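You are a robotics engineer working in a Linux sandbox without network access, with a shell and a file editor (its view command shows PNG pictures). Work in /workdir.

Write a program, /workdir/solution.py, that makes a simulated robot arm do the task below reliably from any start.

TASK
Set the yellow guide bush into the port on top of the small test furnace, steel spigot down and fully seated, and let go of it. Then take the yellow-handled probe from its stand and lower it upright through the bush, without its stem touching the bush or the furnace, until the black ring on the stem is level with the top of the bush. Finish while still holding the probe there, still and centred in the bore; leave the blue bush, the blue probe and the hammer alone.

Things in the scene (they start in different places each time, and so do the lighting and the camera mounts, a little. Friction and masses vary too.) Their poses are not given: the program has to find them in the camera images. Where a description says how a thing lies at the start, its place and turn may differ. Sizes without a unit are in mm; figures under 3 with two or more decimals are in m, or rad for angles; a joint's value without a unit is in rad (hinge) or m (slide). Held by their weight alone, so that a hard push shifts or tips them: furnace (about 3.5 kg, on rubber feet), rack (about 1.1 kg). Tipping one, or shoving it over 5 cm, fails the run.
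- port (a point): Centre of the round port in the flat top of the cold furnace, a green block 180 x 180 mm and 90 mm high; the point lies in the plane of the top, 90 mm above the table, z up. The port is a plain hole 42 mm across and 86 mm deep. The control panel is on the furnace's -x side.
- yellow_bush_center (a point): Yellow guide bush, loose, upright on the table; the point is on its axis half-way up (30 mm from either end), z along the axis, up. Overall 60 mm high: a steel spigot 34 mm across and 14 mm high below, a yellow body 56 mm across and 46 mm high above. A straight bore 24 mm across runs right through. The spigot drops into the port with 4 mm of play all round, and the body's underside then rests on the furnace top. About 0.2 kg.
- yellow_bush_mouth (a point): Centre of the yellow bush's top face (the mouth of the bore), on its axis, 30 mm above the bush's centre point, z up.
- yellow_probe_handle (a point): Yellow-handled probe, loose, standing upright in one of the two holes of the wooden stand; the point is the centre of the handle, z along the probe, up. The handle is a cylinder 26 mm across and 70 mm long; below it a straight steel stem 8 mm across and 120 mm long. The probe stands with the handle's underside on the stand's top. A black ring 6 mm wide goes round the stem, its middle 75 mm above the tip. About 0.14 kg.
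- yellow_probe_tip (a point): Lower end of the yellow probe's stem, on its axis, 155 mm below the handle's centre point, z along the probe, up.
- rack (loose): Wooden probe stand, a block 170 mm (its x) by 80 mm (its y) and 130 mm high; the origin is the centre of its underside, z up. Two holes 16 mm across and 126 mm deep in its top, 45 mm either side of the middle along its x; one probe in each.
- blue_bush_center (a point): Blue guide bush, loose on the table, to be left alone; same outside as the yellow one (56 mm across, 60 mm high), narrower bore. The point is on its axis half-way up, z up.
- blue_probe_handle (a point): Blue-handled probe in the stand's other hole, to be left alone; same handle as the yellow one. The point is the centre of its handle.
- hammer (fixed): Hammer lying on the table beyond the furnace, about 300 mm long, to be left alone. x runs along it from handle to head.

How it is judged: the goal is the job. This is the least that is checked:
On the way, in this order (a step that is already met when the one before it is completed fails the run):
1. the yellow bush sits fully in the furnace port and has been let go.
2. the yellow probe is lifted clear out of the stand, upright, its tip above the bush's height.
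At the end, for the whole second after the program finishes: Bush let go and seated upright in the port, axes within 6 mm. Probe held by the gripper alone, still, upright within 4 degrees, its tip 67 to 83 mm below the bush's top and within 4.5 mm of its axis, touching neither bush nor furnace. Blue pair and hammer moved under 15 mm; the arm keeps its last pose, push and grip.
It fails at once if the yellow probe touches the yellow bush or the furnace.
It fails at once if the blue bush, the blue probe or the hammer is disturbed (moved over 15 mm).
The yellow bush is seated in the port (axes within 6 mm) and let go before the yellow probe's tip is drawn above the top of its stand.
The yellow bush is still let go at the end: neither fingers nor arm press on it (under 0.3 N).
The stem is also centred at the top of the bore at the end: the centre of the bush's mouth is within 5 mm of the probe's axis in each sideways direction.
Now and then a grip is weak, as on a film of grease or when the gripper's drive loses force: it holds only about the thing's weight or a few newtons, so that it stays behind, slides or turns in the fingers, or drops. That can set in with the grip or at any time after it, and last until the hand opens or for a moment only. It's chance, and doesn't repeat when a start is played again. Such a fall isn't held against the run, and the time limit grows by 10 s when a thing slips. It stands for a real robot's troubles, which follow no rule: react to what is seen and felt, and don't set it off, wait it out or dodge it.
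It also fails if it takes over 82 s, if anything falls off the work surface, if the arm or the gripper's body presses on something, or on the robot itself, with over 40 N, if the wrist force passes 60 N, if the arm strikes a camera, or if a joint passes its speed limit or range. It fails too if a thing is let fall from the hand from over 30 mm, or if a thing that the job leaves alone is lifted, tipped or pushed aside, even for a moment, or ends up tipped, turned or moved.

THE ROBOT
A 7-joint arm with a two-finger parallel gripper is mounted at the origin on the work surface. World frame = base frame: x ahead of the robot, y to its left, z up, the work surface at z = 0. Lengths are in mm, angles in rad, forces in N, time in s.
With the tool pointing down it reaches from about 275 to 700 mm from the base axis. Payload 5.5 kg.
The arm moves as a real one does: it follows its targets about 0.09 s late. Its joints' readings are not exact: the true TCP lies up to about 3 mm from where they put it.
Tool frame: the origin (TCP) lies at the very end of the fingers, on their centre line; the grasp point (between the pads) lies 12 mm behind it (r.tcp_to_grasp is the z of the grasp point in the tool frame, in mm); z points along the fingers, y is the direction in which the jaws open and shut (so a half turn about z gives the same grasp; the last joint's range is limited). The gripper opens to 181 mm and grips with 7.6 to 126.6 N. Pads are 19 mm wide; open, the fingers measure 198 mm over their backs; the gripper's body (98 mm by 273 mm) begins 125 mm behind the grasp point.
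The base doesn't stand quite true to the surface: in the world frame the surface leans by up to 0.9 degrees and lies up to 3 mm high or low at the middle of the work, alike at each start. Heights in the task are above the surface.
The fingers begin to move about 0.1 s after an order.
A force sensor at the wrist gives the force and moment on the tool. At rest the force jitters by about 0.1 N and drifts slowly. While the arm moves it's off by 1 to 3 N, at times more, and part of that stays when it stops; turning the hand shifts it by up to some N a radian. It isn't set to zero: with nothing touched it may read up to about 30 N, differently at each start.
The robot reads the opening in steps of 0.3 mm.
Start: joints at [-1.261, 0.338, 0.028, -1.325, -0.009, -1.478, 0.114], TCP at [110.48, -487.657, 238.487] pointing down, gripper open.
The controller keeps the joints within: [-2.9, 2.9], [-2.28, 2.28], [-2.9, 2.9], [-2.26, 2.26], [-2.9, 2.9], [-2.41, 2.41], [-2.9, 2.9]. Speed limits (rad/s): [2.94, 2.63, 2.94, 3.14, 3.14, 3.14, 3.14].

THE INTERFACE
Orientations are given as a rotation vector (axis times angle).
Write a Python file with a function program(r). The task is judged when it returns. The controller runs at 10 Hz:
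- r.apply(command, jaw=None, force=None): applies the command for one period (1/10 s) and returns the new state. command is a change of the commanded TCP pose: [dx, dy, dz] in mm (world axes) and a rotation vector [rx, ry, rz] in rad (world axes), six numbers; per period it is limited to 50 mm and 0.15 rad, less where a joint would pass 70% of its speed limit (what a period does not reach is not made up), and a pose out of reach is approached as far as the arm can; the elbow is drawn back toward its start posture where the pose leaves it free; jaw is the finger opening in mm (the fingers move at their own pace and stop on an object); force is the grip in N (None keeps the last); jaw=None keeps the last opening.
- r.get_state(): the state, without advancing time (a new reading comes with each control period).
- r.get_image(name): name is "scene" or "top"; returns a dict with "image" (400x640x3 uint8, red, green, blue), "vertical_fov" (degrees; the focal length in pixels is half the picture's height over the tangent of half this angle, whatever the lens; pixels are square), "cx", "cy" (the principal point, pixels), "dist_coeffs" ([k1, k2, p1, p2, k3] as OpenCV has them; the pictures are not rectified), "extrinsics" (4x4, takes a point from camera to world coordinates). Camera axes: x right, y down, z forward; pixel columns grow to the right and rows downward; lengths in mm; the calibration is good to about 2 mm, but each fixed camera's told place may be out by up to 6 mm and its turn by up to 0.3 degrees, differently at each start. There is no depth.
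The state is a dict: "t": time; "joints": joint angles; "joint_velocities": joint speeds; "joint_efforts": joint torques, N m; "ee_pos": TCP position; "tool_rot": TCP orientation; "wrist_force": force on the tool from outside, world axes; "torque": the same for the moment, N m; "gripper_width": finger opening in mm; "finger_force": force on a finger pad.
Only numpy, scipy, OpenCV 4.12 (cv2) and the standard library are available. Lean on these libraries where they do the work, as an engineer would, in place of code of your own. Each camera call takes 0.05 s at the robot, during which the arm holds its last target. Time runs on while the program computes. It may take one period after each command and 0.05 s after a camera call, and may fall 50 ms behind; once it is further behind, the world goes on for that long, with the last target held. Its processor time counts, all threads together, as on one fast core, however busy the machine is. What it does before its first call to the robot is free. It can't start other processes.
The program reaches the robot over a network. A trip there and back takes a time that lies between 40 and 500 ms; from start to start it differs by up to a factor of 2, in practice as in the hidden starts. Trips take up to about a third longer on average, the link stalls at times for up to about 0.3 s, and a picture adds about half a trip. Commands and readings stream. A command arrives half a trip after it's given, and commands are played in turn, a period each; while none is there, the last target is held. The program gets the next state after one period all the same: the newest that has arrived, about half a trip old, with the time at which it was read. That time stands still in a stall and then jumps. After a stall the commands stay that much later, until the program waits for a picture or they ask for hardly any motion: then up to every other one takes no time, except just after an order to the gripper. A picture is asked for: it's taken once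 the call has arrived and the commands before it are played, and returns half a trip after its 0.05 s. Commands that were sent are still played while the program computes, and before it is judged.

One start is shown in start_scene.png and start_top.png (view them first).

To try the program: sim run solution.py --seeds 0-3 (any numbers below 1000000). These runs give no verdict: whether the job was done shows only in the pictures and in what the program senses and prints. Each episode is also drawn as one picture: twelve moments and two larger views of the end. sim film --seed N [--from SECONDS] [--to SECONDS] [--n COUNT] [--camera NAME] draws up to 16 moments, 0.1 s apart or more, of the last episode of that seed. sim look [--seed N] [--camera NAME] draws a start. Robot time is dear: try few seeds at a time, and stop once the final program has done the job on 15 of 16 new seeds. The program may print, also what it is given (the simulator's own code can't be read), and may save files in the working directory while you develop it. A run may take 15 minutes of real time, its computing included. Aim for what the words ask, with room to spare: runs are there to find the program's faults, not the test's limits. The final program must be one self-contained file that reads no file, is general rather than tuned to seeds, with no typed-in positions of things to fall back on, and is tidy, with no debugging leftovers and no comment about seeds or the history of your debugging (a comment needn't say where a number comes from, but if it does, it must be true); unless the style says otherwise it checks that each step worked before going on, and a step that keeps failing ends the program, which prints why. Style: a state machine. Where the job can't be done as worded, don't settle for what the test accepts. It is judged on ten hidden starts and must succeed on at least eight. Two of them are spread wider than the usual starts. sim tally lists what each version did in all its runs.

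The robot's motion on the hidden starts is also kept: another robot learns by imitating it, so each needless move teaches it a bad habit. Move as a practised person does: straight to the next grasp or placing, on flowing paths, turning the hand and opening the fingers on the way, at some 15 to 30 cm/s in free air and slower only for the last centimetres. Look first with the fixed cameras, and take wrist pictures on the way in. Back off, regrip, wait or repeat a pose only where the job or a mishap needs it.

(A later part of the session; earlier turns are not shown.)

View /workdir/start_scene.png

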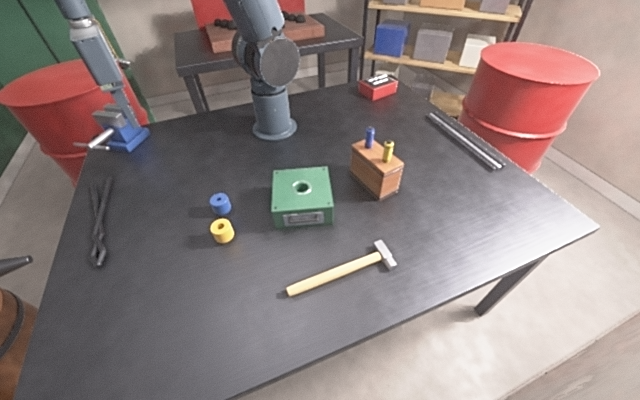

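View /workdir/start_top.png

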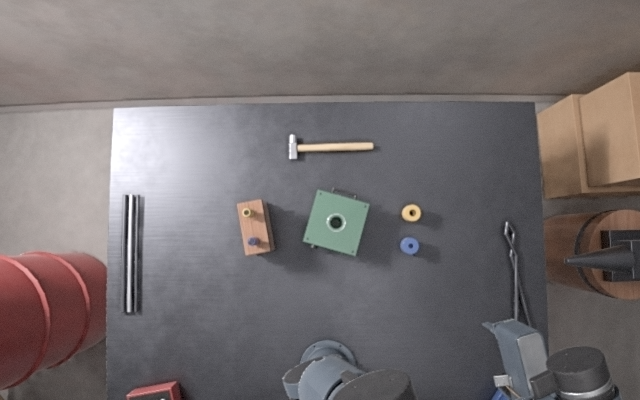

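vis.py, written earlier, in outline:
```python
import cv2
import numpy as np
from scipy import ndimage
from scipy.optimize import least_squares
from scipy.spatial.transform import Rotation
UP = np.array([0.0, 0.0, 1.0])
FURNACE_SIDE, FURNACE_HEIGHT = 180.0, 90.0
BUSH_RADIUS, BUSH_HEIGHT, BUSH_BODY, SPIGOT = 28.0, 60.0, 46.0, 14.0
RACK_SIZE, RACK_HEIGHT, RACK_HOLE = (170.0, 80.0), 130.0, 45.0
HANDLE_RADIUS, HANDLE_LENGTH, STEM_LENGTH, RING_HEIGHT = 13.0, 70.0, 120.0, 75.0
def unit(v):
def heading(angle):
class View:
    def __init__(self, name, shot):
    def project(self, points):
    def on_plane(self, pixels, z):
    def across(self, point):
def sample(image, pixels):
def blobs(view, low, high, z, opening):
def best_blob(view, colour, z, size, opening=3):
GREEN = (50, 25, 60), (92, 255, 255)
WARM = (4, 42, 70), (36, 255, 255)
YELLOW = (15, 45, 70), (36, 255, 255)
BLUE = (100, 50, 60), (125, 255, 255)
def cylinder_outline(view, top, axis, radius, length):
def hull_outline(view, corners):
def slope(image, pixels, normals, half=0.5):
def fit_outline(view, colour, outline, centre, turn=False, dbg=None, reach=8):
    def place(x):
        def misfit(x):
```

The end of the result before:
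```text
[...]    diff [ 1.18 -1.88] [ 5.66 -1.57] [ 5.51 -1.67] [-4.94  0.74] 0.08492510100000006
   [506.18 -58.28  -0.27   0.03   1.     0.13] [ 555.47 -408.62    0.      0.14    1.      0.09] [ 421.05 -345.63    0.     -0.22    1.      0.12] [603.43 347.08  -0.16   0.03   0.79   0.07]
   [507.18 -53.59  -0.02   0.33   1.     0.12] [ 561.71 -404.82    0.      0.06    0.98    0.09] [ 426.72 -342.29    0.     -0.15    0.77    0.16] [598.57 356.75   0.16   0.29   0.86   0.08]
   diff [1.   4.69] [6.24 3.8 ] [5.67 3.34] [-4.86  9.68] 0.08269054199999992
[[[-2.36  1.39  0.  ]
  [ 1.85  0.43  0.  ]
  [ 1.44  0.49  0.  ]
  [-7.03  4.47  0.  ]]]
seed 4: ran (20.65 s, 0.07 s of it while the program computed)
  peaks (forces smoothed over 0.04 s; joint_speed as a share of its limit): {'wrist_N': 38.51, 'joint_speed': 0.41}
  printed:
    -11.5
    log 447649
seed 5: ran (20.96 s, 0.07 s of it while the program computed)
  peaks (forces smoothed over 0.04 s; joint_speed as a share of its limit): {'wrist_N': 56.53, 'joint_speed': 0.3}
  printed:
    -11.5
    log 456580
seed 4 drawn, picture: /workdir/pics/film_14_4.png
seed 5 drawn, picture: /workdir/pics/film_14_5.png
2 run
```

```bash
cd /workdir; cat > lg.py <<'E'
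import pickle,sys,numpy as np
np.set_printoptions(precision=1,suppress=True,linewidth=200)
L=pickle.load(open('data/r%s.pkl'%sys.argv[1],'rb')); a,b=(float(sys.argv[2]),float(sys.argv[3])) if len(sys.argv)>2 else (0,1e9)
c=np.array(L[0][1]['ee_pos']); f0=L[0][1]['wrist_force']; t0=L[0][1]['torque']
for e in L:
    s=e[1]
    if e[0]=='apply': c=c+e[2][:3]
    if a<=s['t']<=b: print('%5.2f'%s['t'],c,s['ee_pos'],s['wrist_force']-f0,((s['torque']-t0)*1000).astype(int),'%.1f %.1f j7 %.2f'%(s['gripper_width'],s['finger_force'],s['joints'][6]),e[2] if e[0]=='image' else [x for x in e[3:] if x is not None] or '')
E
python3 lg.py 456580; cat > shots.py <<'E'
import pickle,sys,numpy as np,cv2
from vis import View
rows=[]
for k in sys.argv[1:]:
    L=pickle.load(open('data/r%s.pkl'%k,'rb'))
    for n in ('scene','top'):
        row=[]
        for e in [e for e in L if e[0]=='image' and e[2]==n][1:]:
            V=View(n,e[3]); c=V.project(e[1]['ee_pos']-[0,0,30])
            row.append(cv2.resize(cv2.getRectSubPix(e[3]['image'],(71,141 if n=='scene' else 91),tuple(c.round())),None,fx=4,fy=4,interpolation=cv2.INTER_CUBIC))
        rows.append(np.hstack(row))
cv2.imwrite('pics/z.png',np.vstack(rows)[...,::-1])
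E
python3 shots.py 447649 456580
```

View /workdir/pics/z.png

View /workdir/pics/film_14_5.png

```text
 0.00 [ 110.5 -487.3  238.1] [ 110.5 -487.3  238.1] [0. 0. 0.] [0 0 0] 180.8 0.0 j7 0.11 
 0.13 [ 110.5 -487.3  238.1] [ 110.5 -487.4  238.1] [-0.1 -0.1  0.2] [ 14 -13 -20] 180.8 0.0 j7 0.11 top
 0.29 [ 110.5 -487.3  238.1] [ 110.5 -487.4  238.1] [ 0.1  0.1 -0.1] [0 5 8] 180.8 0.0 j7 0.11 scene
 0.47 [ 113.4 -486.   237.2] [ 110.5 -487.3  238.1] [-0.1 -0.1  0. ] [ 17  -5 -11] 180.8 0.0 j7 0.11 [90]
 0.57 [ 122.  -482.2  234.9] [ 110.8 -487.3  238. ] [-0.5 -0.2 -0.5] [-11  54  -6] 179.2 0.0 j7 0.12 
 0.66 [ 136.3 -475.8  231. ] [ 114.7 -486.4  237.5] [-0.4 -1.3  0.3] [-84  58 -34] 164.1 0.0 j7 0.13 
 0.77 [ 156.4 -466.8  225.5] [ 125.8 -480.8  234. ] [-1.  -0.5 -0.5] [-36  94 -30] 141.1 0.0 j7 0.16 
 0.87 [ 180.2 -456.2  218.9] [ 143.3 -472.7  229.4] [ 0.7  0.1 -1.5] [-28  46  -8] 119.4 0.0 j7 0.20 
 0.97 [ 204.1 -445.5  212.4] [ 164.2 -463.5  224.2] [-1.8  0.4  1.1] [-36  63 -13] 98.0 0.0 j7 0.25 
 1.07 [ 227.9 -434.8  205.8] [ 187.7 -453.1  218. ] [-2.   0.2  0.8] [ -9  -7 -17] 91.0 0.0 j7 0.32 
 1.17 [ 251.8 -424.2  199.3] [ 212.  -442.2  211.9] [-0.1  0.1  1. ] [-15 -17 -42] 90.1 0.0 j7 0.40 
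 1.27 [ 275.7 -413.5  192.8] [ 236.3 -431.8  207.5] [-1.1  1.  -0.1] [ 30  16 -25] 90.1 0.0 j7 0.49 
 1.36 [ 299.5 -402.8  186.2] [ 258.4 -422.4  202.8] [ 0.7  0.  -0.7] [-12  -3 -56] 90.1 0.0 j7 0.57 
 1.47 [ 323.4 -392.2  179.7] [ 284.3 -410.8  195.8] [ 0.8  0.1 -0.2] [ 23  17 -48] 90.1 0.0 j7 0.67 
 1.57 [ 347.3 -381.5  173.1] [ 307.3 -399.3  188.4] [ 1.2 -0.  -0.4] [-16 -20 -64] 90.1 0.0 j7 0.76 
 1.67 [ 371.1 -370.8  166.6] [ 328.6 -386.2  179.6] [ 1.3  1.3 -1.2] [ 55  13 -66] 90.1 0.0 j7 0.85 
 1.76 [ 395.  -360.2  160. ] [ 349.5 -375.8  173. ] [-0.4 -1.   1. ] [  9  -4 -87] 90.1 0.0 j7 0.93 
 1.87 [ 418.9 -349.5  153.5] [ 375.5 -364.8  166.2] [0.9 0.2 0.1] [  4 -76 -89] 90.1 0.0 j7 1.03 
 1.97 [ 442.7 -338.8  146.9] [ 399.3 -354.3  159.8] [ 0.8 -0.7  0.9] [ 13 -61 -88] 90.1 0.0 j7 1.11 
 2.07 [ 466.5 -328.2  140.1] [ 423.  -343.8  153.4] [2.7 0.2 1.3] [ 26 -69 -88] 90.1 0.0 j7 1.19 
 2.17 [ 489.1 -318.1  129.6] [ 447.  -333.5  146.9] [1.5 0.3 0.8] [ 42 -79 -78] 90.1 0.0 j7 1.27 
 2.27 [ 507.3 -310.   113.3] [ 470.7 -323.2  139.1] [ 1.1 -0.3  0.8] [  38 -104 -105] 90.1 0.0 j7 1.34 
 2.37 [ 517.1 -305.6   93. ] [ 492.8 -313.8  126.9] [ 1.3 -0.   0.8] [  40 -172 -109] 90.1 0.0 j7 1.39 
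 2.46 [ 519.1 -304.7   70.8] [ 507.9 -306.8  110.6] [0.6 0.1 0.5] [167 -79 -78] 90.1 0.0 j7 1.43 
 2.56 [ 519.1 -304.7   54.4] [ 521.2 -303.4   91.6] [ 4.1 -1.   0.4] [  10 -245  -89] 90.1 0.0 j7 1.45 
 2.66 [ 519.1 -304.7   44.5] [ 524.4 -300.6   71. ] [ 2.6  1.  -0.6] [  84 -137 -108] 90.1 0.0 j7 1.46 
 2.77 [ 519.1 -304.7   36.8] [ 522.6 -301.    54.7] [ 1.9 -0.4 -1. ] [  47  -60 -101] 90.1 0.0 j7 1.46 
 2.86 [ 519.1 -304.7   29.3] [ 522.  -302.9   46. ] [ 1.1  0.1 -0.3] [ 36 -67 -84] 90.1 0.0 j7 1.46 
 2.97 [ 519.1 -304.7   26. ] [ 521.3 -304.5   37.2] [ 2.6 -0.6  0.5] [ 21 -99 -94] 90.1 0.0 j7 1.46 
 3.07 [ 519.1 -304.7   26. ] [ 519.9 -304.8   29.9] [ 1.4 -0.2 -0.8] [ 37 -65 -98] 90.1 0.0 j7 1.46 
 3.17 [ 519.1 -304.7   26. ] [ 519.  -304.9   26.5] [ 1.5 -0.3 -0.4] [ 28 -66 -94] 90.1 0.0 j7 1.46 
 3.27 [ 519.1 -304.7   26. ] [ 518.8 -305.3   26.3] [1.4 0.  0.1] [ 39 -83 -94] 90.1 0.0 j7 1.46 
 3.43 [ 519.1 -304.7   26. ] [ 518.4 -305.8   26.5] [ 1.4 -0.2 -0.2] [ 35 -88 -93] 90.1 0.0 j7 1.46 top
 3.61 [ 519.1 -304.7   26. ] [ 518.4 -305.6   26.5] [ 1.5  0.2 -0.2] [ 43 -99 -93] 90.1 0.0 j7 1.46 scene
 3.68 [ 519.1 -304.7   26. ] [ 518.5 -305.3   26.4] [ 1.6 -0.1 -0.3] [ 35 -98 -99] 90.1 0.0 j7 1.46 [0, 40]
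 3.80 [ 519.1 -304.7   26. ] [ 518.6 -304.9   26.4] [ 1.6 -0.4 -0.1] [   3  -67 -110] 89.1 0.0 j7 1.46 
 3.90 [ 519.1 -304.7   26. ] [ 518.5 -304.9   26.4] [ 1.5 -0.2 -0.4] [  14  -72 -110] 73.1 0.0 j7 1.46 
 4.00 [ 519.1 -304.7   26. ] [ 518.3 -304.9   26.4] [0.2 0.3 3.2] [ 163  241 -122] 54.8 40.1 j7 1.45 
 4.10 [ 519.1 -304.7   26. ] [ 518.3 -304.9   26.4] [ 4.  -0.9 13.5] [-130 -861 -107] 54.8 40.0 j7 1.45 
 4.20 [ 519.1 -304.7   26. ] [ 518.1 -304.8   26.4] [ 3.3 -1.2  9.8] [-219 -655 -107] 54.8 40.0 j7 1.45 
 4.31 [ 519.1 -304.7   26. ] [ 518.  -304.8   26.4] [ 3.4 -1.2 10.9] [-193 -732 -116] 54.8 40.0 j7 1.45 
 4.40 [ 519.1 -304.7   26. ] [ 517.9 -304.8   26.3] [ 5.1 -1.1 18.6] [ -185 -1118  -108] 54.8 40.0 j7 1.45 
 4.50 [ 519.1 -304.7   26. ] [ 517.8 -304.7   26.3] [ 4.3 -1.2 15.1] [-241 -948 -100] 54.8 40.0 j7 1.45 
 4.60 [ 519.1 -304.7   26. ] [ 517.7 -304.7   26.4] [ 3.8 -1.3 12.7] [-263 -817  -97] 54.8 40.0 j7 1.45 
 4.71 [ 519.1 -304.7   26. ] [ 517.7 -304.7   26.3] [ 4.7 -0.4 24.7] [    2 -1043  -122] 54.8 40.0 j7 1.45 
 4.91 [ 519.1 -304.7   26. ] [ 517.5 -304.7   26.3] [ 4.8 -1.3 18.1] [ -237 -1109  -106] 54.8 40.0 j7 1.45 top
 5.08 [ 519.1 -304.7   26. ] [ 517.4 -304.6   26.3] [ 4.9 -1.3 17.9] [ -267 -1113  -100] 54.8 40.0 j7 1.45 scene
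 5.17 [ 519.1 -304.7   29.4] [ 517.5 -304.6   26.3] [ 4.9 -1.3 18. ] [ -272 -1122  -104] 54.8 40.0 j7 1.45 
 5.27 [ 519.1 -304.7   39.3] [ 517.7 -304.7   26.4] [ 1.4 -0.8 -1.4] [ -68  -39 -102] 54.8 40.0 j7 1.45 
 5.38 [ 519.1 -304.7   55.9] [ 515.7 -303.5   28.8] [ 1.1  0.6 -4.3] [  59  -45 -100] 54.8 40.0 j7 1.45 
 5.47 [ 519.1 -304.7   79.2] [ 514.8 -303.7   39. ] [ 1.7  0.8 -5. ] [ 38 -85 -94] 54.8 40.0 j7 1.45 
 5.58 [ 519.1 -303.5  106.4] [ 514.8 -305.1   61. ] [ 2.8 -0.6 -3.9] [-48 -49 -94] 54.8 40.0 j7 1.45 
 5.67 [ 518.8 -295.6  129.6] [ 515.7 -304.5   86.8] [ 1.7 -1.4 -3.4] [   4 -118  -97] 54.8 40.0 j7 1.45 
 5.78 [ 518.2 -280.2  145.6] [ 516.8 -302.   113. ] [ 2.3 -0.  -0.6] [ -44 -194  -82] 54.8 40.0 j7 1.45 
 5.87 [ 517.3 -257.2  154.9] [ 516.  -295.   132.3] [ 1.3 -2.7 -0.1] [-201 -102  -92] 54.8 40.0 j7 1.47 
 5.97 [ 516.2 -230.1  157.5] [ 519.8 -276.1  149.7] [ 2.  -2.  -0.1] [-180 -192 -116] 54.8 40.0 j7 1.50 
 6.07 [ 515.1 -202.8  158. ] [ 521.3 -250.8  157.3] [ 3.4 -1.4 -0.6] [ -39 -268 -115] 54.8 40.0 j7 1.53 
 6.17 [ 514.1 -175.6  158.6] [ 518.5 -218.4  159.3] [ 2.6 -0.8 -2. ] [  82 -100  -87] 54.8 40.0 j7 1.57 
 6.28 [ 513.  -148.3  159.1] [ 516.9 -191.1  159.8] [ 0.8  1.2 -2.5] [  39  -97 -105] 54.8 40.0 j7 1.62 
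 6.38 [ 511.9 -121.   159.7] [ 515.8 -163.7  160.3] [ 1.7  0.4 -2.4] [  14  -96 -103] 54.8 40.0 j7 1.67 
 6.47 [510.9 -94.2 159.3] [ 514.7 -136.3  160.8] [ 2.1 -0.9 -3. ] [  19 -112  -95] 54.8 40.0 j7 1.72 
 6.57 [510.  -72.9 157. ] [ 513.8 -111.5  161.1] [ 2.4 -0.7 -2.5] [  54 -101 -102] 54.8 40.0 j7 1.76 
 6.67 [509.5 -58.9 152.4] [512.7 -84.8 160.4] [ 2.4  0.8 -1.2] [ 127  -89 -102] 54.8 40.0 j7 1.81 
 6.77 [509.3 -54.6 144.1] [512.3 -67.2 157.9] [ 0.3  0.2 -2.1] [178 -93 -93] 54.8 40.0 j7 1.84 
 6.88 [509.3 -54.6 134.4] [512.4 -54.7 151.7] [ 2.2  2.6 -3. ] [ 236 -117  -95] 54.8 40.0 j7 1.87 
 6.97 [509.3 -54.6 131. ] [512.  -53.  144.8] [ 1.8  1.1 -2.3] [181 -84 -80] 54.8 40.0 j7 1.87 
 7.07 [509.3 -54.6 131. ] [509.9 -55.3 136. ] [ 1.  -0.6 -3. ] [ -4 -41 -76] 54.8 40.0 j7 1.87 
 7.17 [509.3 -54.6 131. ] [508.8 -56.2 131.6] [ 0.9 -0.2 -2.9] [ 21 -73 -98] 54.8 40.0 j7 1.87 
 7.28 [509.3 -54.6 131. ] [508.8 -55.7 131.1] [ 1.7 -0.5 -1.7] [  22  -92 -103] 54.8 40.0 j7 1.87 
 7.38 [509.3 -54.6 131. ] [508.6 -55.3 131.1] [ 1.7 -0.2 -2.2] [  38  -85 -127] 54.8 40.0 j7 1.87 
 7.54 [509.3 -54.6 131. ] [508.2 -55.1 131.3] [ 1.4 -0.1 -2.3] [ 44 -97 -96] 54.8 40.0 j7 1.87 top
 7.71 [509.3 -54.6 131. ] [507.9 -55.  130.8] [ 1.5 -0.3 -2.5] [  47  -71 -111] 54.8 40.0 j7 1.87 scene
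 7.82 [509.3 -54.6 130.3] [507.9 -55.  130.6] [ 1.5 -0.1 -2.5] [  46  -81 -115] 54.8 40.0 j7 1.87 
 7.91 [509.3 -54.6 129.5] [508.2 -54.9 130.5] [ 1.8 -0.3 -2.3] [ 52 -84 -86] 54.8 40.0 j7 1.87 
 8.02 [509.3 -54.6 128.3] [508.6 -54.6 129.9] [ 1.7  0.3 -2.3] [ 54 -82 -89] 54.8 40.0 j7 1.87 
 8.12 [509.3 -54.6 126.8] [509.  -54.9 129.2] [ 1.6 -0.2 -2.3] [ 69 -69 -82] 54.8 40.0 j7 1.87 
 8.22 [509.3 -54.6 125.4] [509.9 -54.9 128.3] [ 1.4 -0.1 -2.5] [ 30 -92 -98] 54.8 40.0 j7 1.86 
 8.32 [509.3 -54.6 123.9] [510.9 -54.8 127.4] [ 1.8  0.1 -2.2] [  47  -84 -100] 54.8 40.0 j7 1.86 
 8.41 [509.3 -54.6 122.5] [511.8 -54.9 126.6] [ 1.9  0.2 -2.7] [  57 -105  -94] 54.8 40.0 j7 1.86 
 8.51 [509.3 -54.6 121. ] [512.2 -54.9 125.4] [ 2.   0.2 -1.9] [  46 -115  -98] 54.8 40.0 j7 1.86 
 8.62 [509.3 -54.6 119.5] [510.7 -54.9 123. ] [ 1.6  0.7 -2.3] [ 56 -58 -74] 54.8 40.0 j7 1.86 
 8.72 [509.3 -54.6 118.1] [510.1 -54.9 121.2] [ 2.3 -0.2 -2.1] [ 42 -99 -93] 54.8 40.0 j7 1.86 
 8.82 [509.3 -54.6 116.6] [509.8 -54.9 119.7] [ 1.5  0.  -1.9] [ 32 -69 -91] 54.8 40.0 j7 1.86 
 8.92 [509.3 -54.6 115.2] [509.7 -54.9 118.2] [ 1.7 -0.1 -2.2] [ 50 -80 -84] 54.8 40.0 j7 1.86 
 9.02 [509.3 -54.6 113.7] [509.5 -54.9 116.6] [ 1.3  0.  -2.2] [ 42 -78 -91] 54.8 40.0 j7 1.86 
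 9.11 [509.3 -54.6 112.3] [509.4 -54.9 115.3] [ 1.6  0.5 -1.9] [ 60 -75 -82] 54.8 40.0 j7 1.86 
 9.21 [509.3 -54.6 110.8] [509.4 -54.9 113.8] [ 1.7  0.2 -2. ] [ 39 -95 -93] 54.8 40.0 j7 1.86 
 9.32 [509.3 -54.6 109.4] [509.4 -54.9 112.2] [ 1.8  0.2 -1.6] [  49  -84 -105] 54.8 40.0 j7 1.86 
 9.41 [509.3 -54.6 107.9] [509.4 -54.9 110.8] [ 1.7  0.  -2.2] [  49 -106 -103] 54.8 40.0 j7 1.86 
 9.52 [509.3 -54.6 106.5] [509.4 -54.9 109.3] [ 1.6 -0.3 -2.1] [  44 -101  -85] 54.8 40.0 j7 1.86 
 9.62 [509.3 -54.6 105. ] [509.3 -54.9 107.8] [ 1.7 -0.2 -1.6] [  31 -122 -106] 54.8 40.0 j7 1.85 
 9.72 [509.3 -54.6 103.5] [509.3 -54.9 106.3] [ 2.2  0.2 -2.1] [  67 -115 -104] 54.8 40.0 j7 1.85 
 9.82 [509.3 -54.6 102.1] [509.4 -54.9 105.2] [-1.7  4.1 33.3] [1199 1174 -116] 54.8 40.0 j7 1.85 
 9.92 [509.3 -54.6 102.1] [509.8 -55.1 105.1] [-5.   3.2 41.1] [ 916 2353 -111] 54.8 40.0 j7 1.85 
10.02 [509.3 -54.6 102.1] [510.4 -55.5 105. ] [-5.1  5.3 52.6] [1614 2606  -82] 54.8 40.0 j7 1.85 
10.12 [509.3 -54.6 102.1] [510.4 -55.5 105. ] [-4.4  3.5 51.3] [1066 2467  -71] 54.8 40.0 j7 1.85 
10.22 [509.3 -54.6 102.1] [510.4 -55.5 105. ] [-3.6  3.6 54.1] [1168 2282  -74] 54.8 40.0 j7 1.85 
10.38 [509.3 -54.6 102.1] [510.4 -55.5 104.9] [-2.6  4.3 56.6] [1297 1801 -182] 54.8 40.0 j7 1.85 top
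10.55 [509.3 -54.6 102.1] [510.4 -55.5 105. ] [-2.6  3.9 55.9] [1209 1789 -176] 54.8 40.0 j7 1.85 scene
10.66 [509.3 -54.6 102.1] [510.3 -55.5 104.9] [-2.5  3.8 55.8] [1207 1799 -167] 54.8 40.0 j7 1.85 [80]
10.76 [509.3 -54.6 102.1] [510.4 -55.3 104.6] [ 0.   0.1 -2.9] [ -1 171 -91] 56.4 0.0 j7 1.85 
10.86 [509.3 -54.6 102.1] [509.8 -54.7 103. ] [ 1.7  0.5 -0.1] [  73  -94 -104] 72.8 0.0 j7 1.85 
10.96 [509.3 -54.6 102.1] [509.2 -54.9 102.3] [1.8 0.1 0.3] [  38 -110  -82] 79.1 0.0 j7 1.85 
11.05 [509.3 -54.6 102.1] [509.1 -55.1 102.2] [ 1.8 -0.1  0.2] [  41 -100  -99] 80.0 0.0 j7 1.85 
11.16 [509.3 -54.6 102.1] [509.  -54.9 102.2] [1.9 0.1 0. ] [  27 -111  -93] 80.0 0.0 j7 1.85 
11.26 [509.3 -54.6 102.1] [508.9 -54.9 102.2] [1.8 0.  0. ] [  28 -106  -97] 80.0 0.0 j7 1.85 
11.36 [509.3 -54.6 105.5] [508.8 -54.9 102.3] [ 1.9  0.1 -0.1] [  38  -93 -104] 80.0 0.0 j7 1.85 
11.46 [509.3 -54.6 115.3] [508.6 -54.9 102.3] [ 3.  -0.   0.2] [  31 -252  -97] 80.0 0.0 j7 1.85 
11.55 [509.3 -54.6 131.7] [504.6 -54.9 104.2] [ 0.9 -0.2 -1.4] [  26  -36 -105] 80.0 0.0 j7 1.85 
11.66 [509.3 -54.6 154.8] [504.8 -55.  116.9] [ 1.9  0.4 -0.4] [  18 -123  -96] 80.0 0.0 j7 1.85 
11.75 [509.3 -54.6 181.9] [505.2 -55.  135. ] [ 0.9 -0.6 -2.2] [ 18 -51 -93] 80.0 0.0 j7 1.85 
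11.86 [509.4 -51.4 208.7] [505.4 -54.4 162.2] [ 1.3 -1.8  0.1] [ -6 -89 -93] 80.0 0.0 j7 1.85 
11.95 [509.5 -41.1 230.1] [506.4 -52.  187.4] [ 1.6 -0.7  0.1] [ -5 -91 -92] 80.0 0.0 j7 1.85 
12.06 [509.8 -23.8 244.3] [507.6 -47.3 214.8] [ 2.2 -0.1  0.5] [-112 -115 -114] 80.0 0.0 j7 1.87 
12.15 [510.2   0.7 251.6] [508.2 -37.4 232.3] [ 2.  -1.4  2.3] [-105 -111 -103] 80.0 0.0 j7 1.90 
12.26 [510.6  27.8 252.7] [508.8 -16.3 244.8] [ 2.4 -0.2  1.5] [ -86  -95 -100] 80.0 0.0 j7 1.94 
12.35 [511.   54.9 252.9] [509.3   7.4 249.3] [2.4 0.3 1.4] [ -18 -124  -90] 80.0 0.0 j7 1.99 
12.46 [511.4  82.1 253.1] [509.1  37.3 250.6] [ 1.9  0.1 -0.3] [  19 -104  -98] 80.0 0.0 j7 2.05 
12.55 [511.8 109.3 253.2] [509.4  62.4 252.5] [ 1.5 -0.6 -1.1] [  32  -86 -102] 80.0 0.0 j7 2.10 
12.65 [512.2 136.4 253.4] [510.1  89.5 254.2] [ 1.8 -0.8 -0.2] [ 39 -85 -90] 80.0 0.0 j7 2.16 
12.76 [512.6 163.6 253.6] [510.6 118.9 254.5] [2.7 0.8 0.3] [ 50 -82 -97] 80.0 0.0 j7 2.22 
12.85 [513.  190.8 253.8] [510.9 142.2 254.4] [ 2.2 -0.2  0. ] [   7 -101 -116] 80.0 0.0 j7 2.26 
12.96 [513.4 217.9 254. ] [511.5 170.4 254.7] [ 1.5 -1.8 -0.4] [  -2 -102  -99] 80.0 0.0 j7 2.32 
13.06 [513.8 245.1 254.2] [512.  197.6 255. ] [1.4 0.5 0. ] [ 22 -98 -90] 80.0 0.0 j7 2.37 
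13.16 [514.2 272.3 254.4] [512.5 224.8 255.3] [ 1.   1.1 -1.7] [ 14 -80 -97] 80.0 0.0 j7 2.42 
13.25 [514.6 299.4 254.2] [513.  249.6 255.5] [ 1.4  1.2 -0.6] [  10  -87 -105] 80.0 0.0 j7 2.46 
13.36 [515.  325.9 249.7] [513.6 278.9 255.7] [ 1.7  0.9 -0.3] [  23 -107  -99] 80.0 0.0 j7 2.51 
13.45 [515.3 345.3 238.8] [514.4 304.  254.6] [2.6 0.9 1.3] [  40 -101 -117] 80.0 0.0 j7 2.55 
13.55 [515.5 355.8 222.3] [514.9 330.  248. ] [1.5 1.1 2.7] [ 227 -152 -102] 80.0 0.0 j7 2.58 
13.66 [515.5 358.4 200.6] [513.7 348.1 233.6] [ 0.7 -0.3 -0.8] [  57   -6 -115] 80.0 0.0 j7 2.61 
13.76 [515.5 358.4 183.9] [516.3 361.1 217.1] [2.6 1.6 1.2] [ 276 -118 -100] 80.0 0.0 j7 2.62 
13.85 [515.5 358.4 173.7] [516.4 360.9 199.1] [ 1.1  0.1 -0. ] [  54  -67 -104] 80.0 0.0 j7 2.62 
13.95 [515.5 358.4 165.9] [516.5 358.5 184.4] [ 1.8 -0.4 -0.8] [   5  -40 -110] 80.0 0.0 j7 2.62 
14.05 [515.5 358.4 158.4] [517.1 358.5 175. ] [ 1.8 -0.4 -0.7] [  31 -101 -118] 80.0 0.0 j7 2.62 
14.15 [515.5 358.4 155. ] [516.9 359.  166.6] [0.9 0.2 0.7] [ 41 -78 -99] 80.0 0.0 j7 2.62 
14.26 [515.5 358.4 155. ] [515.9 358.2 158.6] [ 1.8 -0.  -1.2] [ 36 -80 -86] 80.0 0.0 j7 2.62 
14.35 [515.5 358.4 155. ] [515.6 357.8 155.7] [ 1.6 -0.1 -1.1] [ 30 -50 -93] 80.0 0.0 j7 2.62 
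14.46 [515.5 358.4 155. ] [515.4 358.  155.4] [ 1.6  0.  -0.2] [ 45 -68 -92] 80.0 0.0 j7 2.62 
14.63 [515.5 358.4 155. ] [515.1 357.7 155.5] [ 1.7  0.1 -0.1] [  62  -53 -109] 80.0 0.0 j7 2.62 top
14.80 [515.5 358.4 155. ] [515.2 357.7 155.4] [ 1.5 -0.   0.1] [ 54 -75 -83] 80.0 0.0 j7 2.62 scene
14.90 [515.5 358.4 155. ] [515.1 357.6 155.1] [ 1.5 -0.  -0.2] [ 44 -93 -88] 80.0 0.0 j7 2.62 [0, 40]
15.00 [515.5 358.4 155. ] [514.8 357.7 154.7] [1.5 0.2 0.2] [ 66 -73 -93] 78.4 0.0 j7 2.62 
15.10 [515.5 358.4 155. ] [514.6 357.5 154.5] [1.3 0.3 0. ] [  48  -74 -101] 61.4 0.0 j7 2.62 
15.19 [515.5 358.4 155. ] [514.4 357.1 154.4] [1.  0.1 0.2] [ 28 -73 -74] 42.2 0.0 j7 2.62 
15.26 [515.5 358.4 155. ] [514.2 357.  154.2] [-1.2  0.3 -0.2] [  87  184 -100] 27.7 0.0 j7 2.62 
15.39 [515.5 358.4 155. ] [514.4 357.3 154.4] [ 1.5  0.1 -1.5] [ 62 -72 -98] 25.2 40.0 j7 2.61 
15.50 [515.5 358.4 155. ] [515.  357.6 154.8] [ 1.3 -0.1 -1.2] [ 41 -76 -95] 25.2 40.0 j7 2.61 
15.59 [515.5 358.4 155. ] [515.2 357.9 155. ] [ 1.5 -0.  -1.3] [ 48 -68 -93] 25.2 30.3 j7 2.61 
15.70 [515.5 358.4 155. ] [515.4 358.  155.2] [ 1.5 -0.2 -1.4] [  28  -69 -100] 25.2 27.8 j7 2.61 
15.80 [515.5 358.4 155. ] [515.5 358.  155.3] [ 1.6 -0.  -1.3] [ 46 -66 -98] 25.2 27.8 j7 2.61 
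15.89 [515.5 358.4 155. ] [515.5 358.1 155.3] [ 1.4 -0.1 -1.3] [  45  -63 -106] 25.2 27.8 j7 2.61 
16.12 [515.5 358.4 155. ] [515.7 358.2 155.4] [ 1.4  0.  -1.1] [ 51 -76 -79] 25.2 27.8 j7 2.61 top
16.27 [515.5 358.4 155. ] [515.7 358.2 155.4] [ 1.4 -0.1 -1.3] [ 34 -72 -87] 25.2 27.8 j7 2.61 scene
16.38 [515.5 358.4 158.4] [515.7 358.1 155.4] [ 1.4 -0.  -1.1] [  30  -61 -106] 25.2 27.8 j7 2.61 
16.48 [515.5 358.4 168.5] [516.4 358.7 156.2] [ 2.1  0.4 -1.6] [ 72  33 -92] 25.2 27.8 j7 2.61 
16.58 [515.5 358.4 185.5] [515.8 357.3 160.8] [ 1.9  0.6 -3.3] [ 53 -51 -86] 25.2 27.8 j7 2.61 
16.68 [515.5 358.4 209.1] [515.2 355.8 169.9] [ 1.9 -1.  -2.6] [ -29 -113  -74] 25.2 27.8 j7 2.61 
16.78 [515.5 358.4 236.7] [513.2 357.6 189.2] [-0.1  0.7 -1.9] [ 58 -38 -95] 25.2 27.8 j7 2.61 
16.88 [515.5 358.  264.2] [512.8 359.2 214.8] [ 2.2  0.2 -2.4] [ 42 -74 -96] 25.2 27.8 j7 2.61 
16.98 [515.4 352.5 289.6] [513.4 359.8 244.4] [ 3.8 -0.2 -0.5] [  32 -108 -105] 25.2 27.8 j7 2.61 
17.08 [515.2 339.6 308.7] [513.9 358.9 274.4] [2.6 1.  0.9] [ 128 -111  -89] 25.2 27.8 j7 2.61 
17.18 [514.9 319.3 320.6] [513.9 353.9 295.7] [3.1 0.7 1.5] [240 -86 -92] 25.2 27.8 j7 2.60 
17.27 [514.5 292.8 325.1] [514.  340.4 308.1] [3.  0.6 0.9] [ 151 -153  -98] 25.2 27.8 j7 2.58 
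17.38 [514.1 265.3 325.2] [515.2 317.2 319.1] [1.2 1.5 1.4] [135 -38 -85] 25.2 27.8 j7 2.55 
17.48 [513.7 237.8 325.3] [514.5 288.3 324.7] [ 1.8 -0.8 -0.1] [  57  -82 -109] 25.2 27.8 j7 2.51 
17.58 [513.3 210.2 325.4] [514.2 258.1 327. ] [ 1.  -1.2 -0.2] [ -2 -59 -70] 25.2 27.8 j7 2.46 
17.68 [512.9 182.7 325.4] [514.  232.5 327.8] [ 0.4 -0.4 -2.5] [ 29 -64 -84] 25.2 27.8 j7 2.42 
17.78 [512.5 155.2 325.5] [513.6 202.9 327.7] [ 2.   1.3 -2.7] [ 23 -88 -97] 25.2 27.8 j7 2.37 
17.88 [512.1 127.6 325.6] [513.3 175.5 327.6] [ 2.2 -0.9 -2.5] [  29 -125 -112] 25.2 27.8 j7 2.32 
17.98 [511.6 100.1 325.6] [513.1 147.9 327.6] [ 2.1  0.2 -2.3] [ 41 -75 -95] 25.2 27.8 j7 2.26 
18.08 [511.2  72.6 325.7] [512.8 120.4 327.8] [ 3.1  0.6 -0.7] [  18  -89 -109] 25.2 27.8 j7 2.21 
18.18 [510.8  45.1 325.8] [512.5  95.1 327.9] [1.4 0.6 0.4] [ 51 -66 -93] 25.2 27.8 j7 2.16 
18.28 [510.4  17.5 325.8] [512.2  65.3 328. ] [ 0.4  0.4 -1.5] [ 53 -82 -73] 25.2 27.8 j7 2.10 
18.38 [510.   -9.8 325.4] [512.   40.  328.1] [ 1.1  0.7 -0.7] [ 49 -67 -88] 25.2 27.8 j7 2.05 
18.48 [509.7 -32.4 323.5] [511.7  10.2 328. ] [ 3.6 -2.6 -0.7] [  26  -92 -106] 25.2 27.8 j7 1.99 
18.58 [509.4 -47.9 320. ] [511.5 -16.  327.9] [ 3.3 -0.8 -2. ] [-27 -96 -80] 25.2 27.8 j7 1.93 
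18.68 [509.3 -54.5 313.7] [511.3 -37.  326.9] [ 1.6 -0.9 -1.2] [ -67  -67 -103] 25.2 27.8 j7 1.89 
18.78 [509.3 -54.6 304.4] [511.4 -50.  323. ] [ 2.3 -1.2 -0.4] [-112  -80 -101] 25.2 27.8 j7 1.87 
18.88 [509.3 -54.6 301. ] [510.8 -54.4 314.1] [ 1.1 -0.5  0. ] [ -48 -118 -110] 25.2 27.8 j7 1.86 
18.98 [509.3 -54.6 301. ] [508.9 -54.9 305.3] [ 1.3  0.1 -2.6] [ 14  -7 -83] 25.2 27.8 j7 1.86 
19.07 [509.3 -54.6 301. ] [508.5 -54.9 301.8] [ 1.3 -0.  -1.7] [ 24 -62 -99] 25.2 27.8 j7 1.86 
19.18 [509.3 -54.6 301. ] [509.1 -54.9 301.8] [ 1.3  0.3 -0.9] [ 41 -77 -88] 25.2 27.8 j7 1.86 
19.28 [509.3 -54.6 301. ] [509.2 -55.  301.8] [ 1.5  0.3 -1. ] [ 59 -80 -86] 25.2 27.8 j7 1.86 
19.46 [509.3 -54.6 301. ] [509.1 -54.4 300.9] [ 1.9 -0.1 -1.1] [  16 -110 -123] 25.2 27.8 j7 1.86 top
19.62 [509.3 -54.6 301. ] [509.2 -53.9 300.7] [ 1.8 -0.  -1. ] [  28 -119 -109] 25.2 27.8 j7 1.86 scene
```

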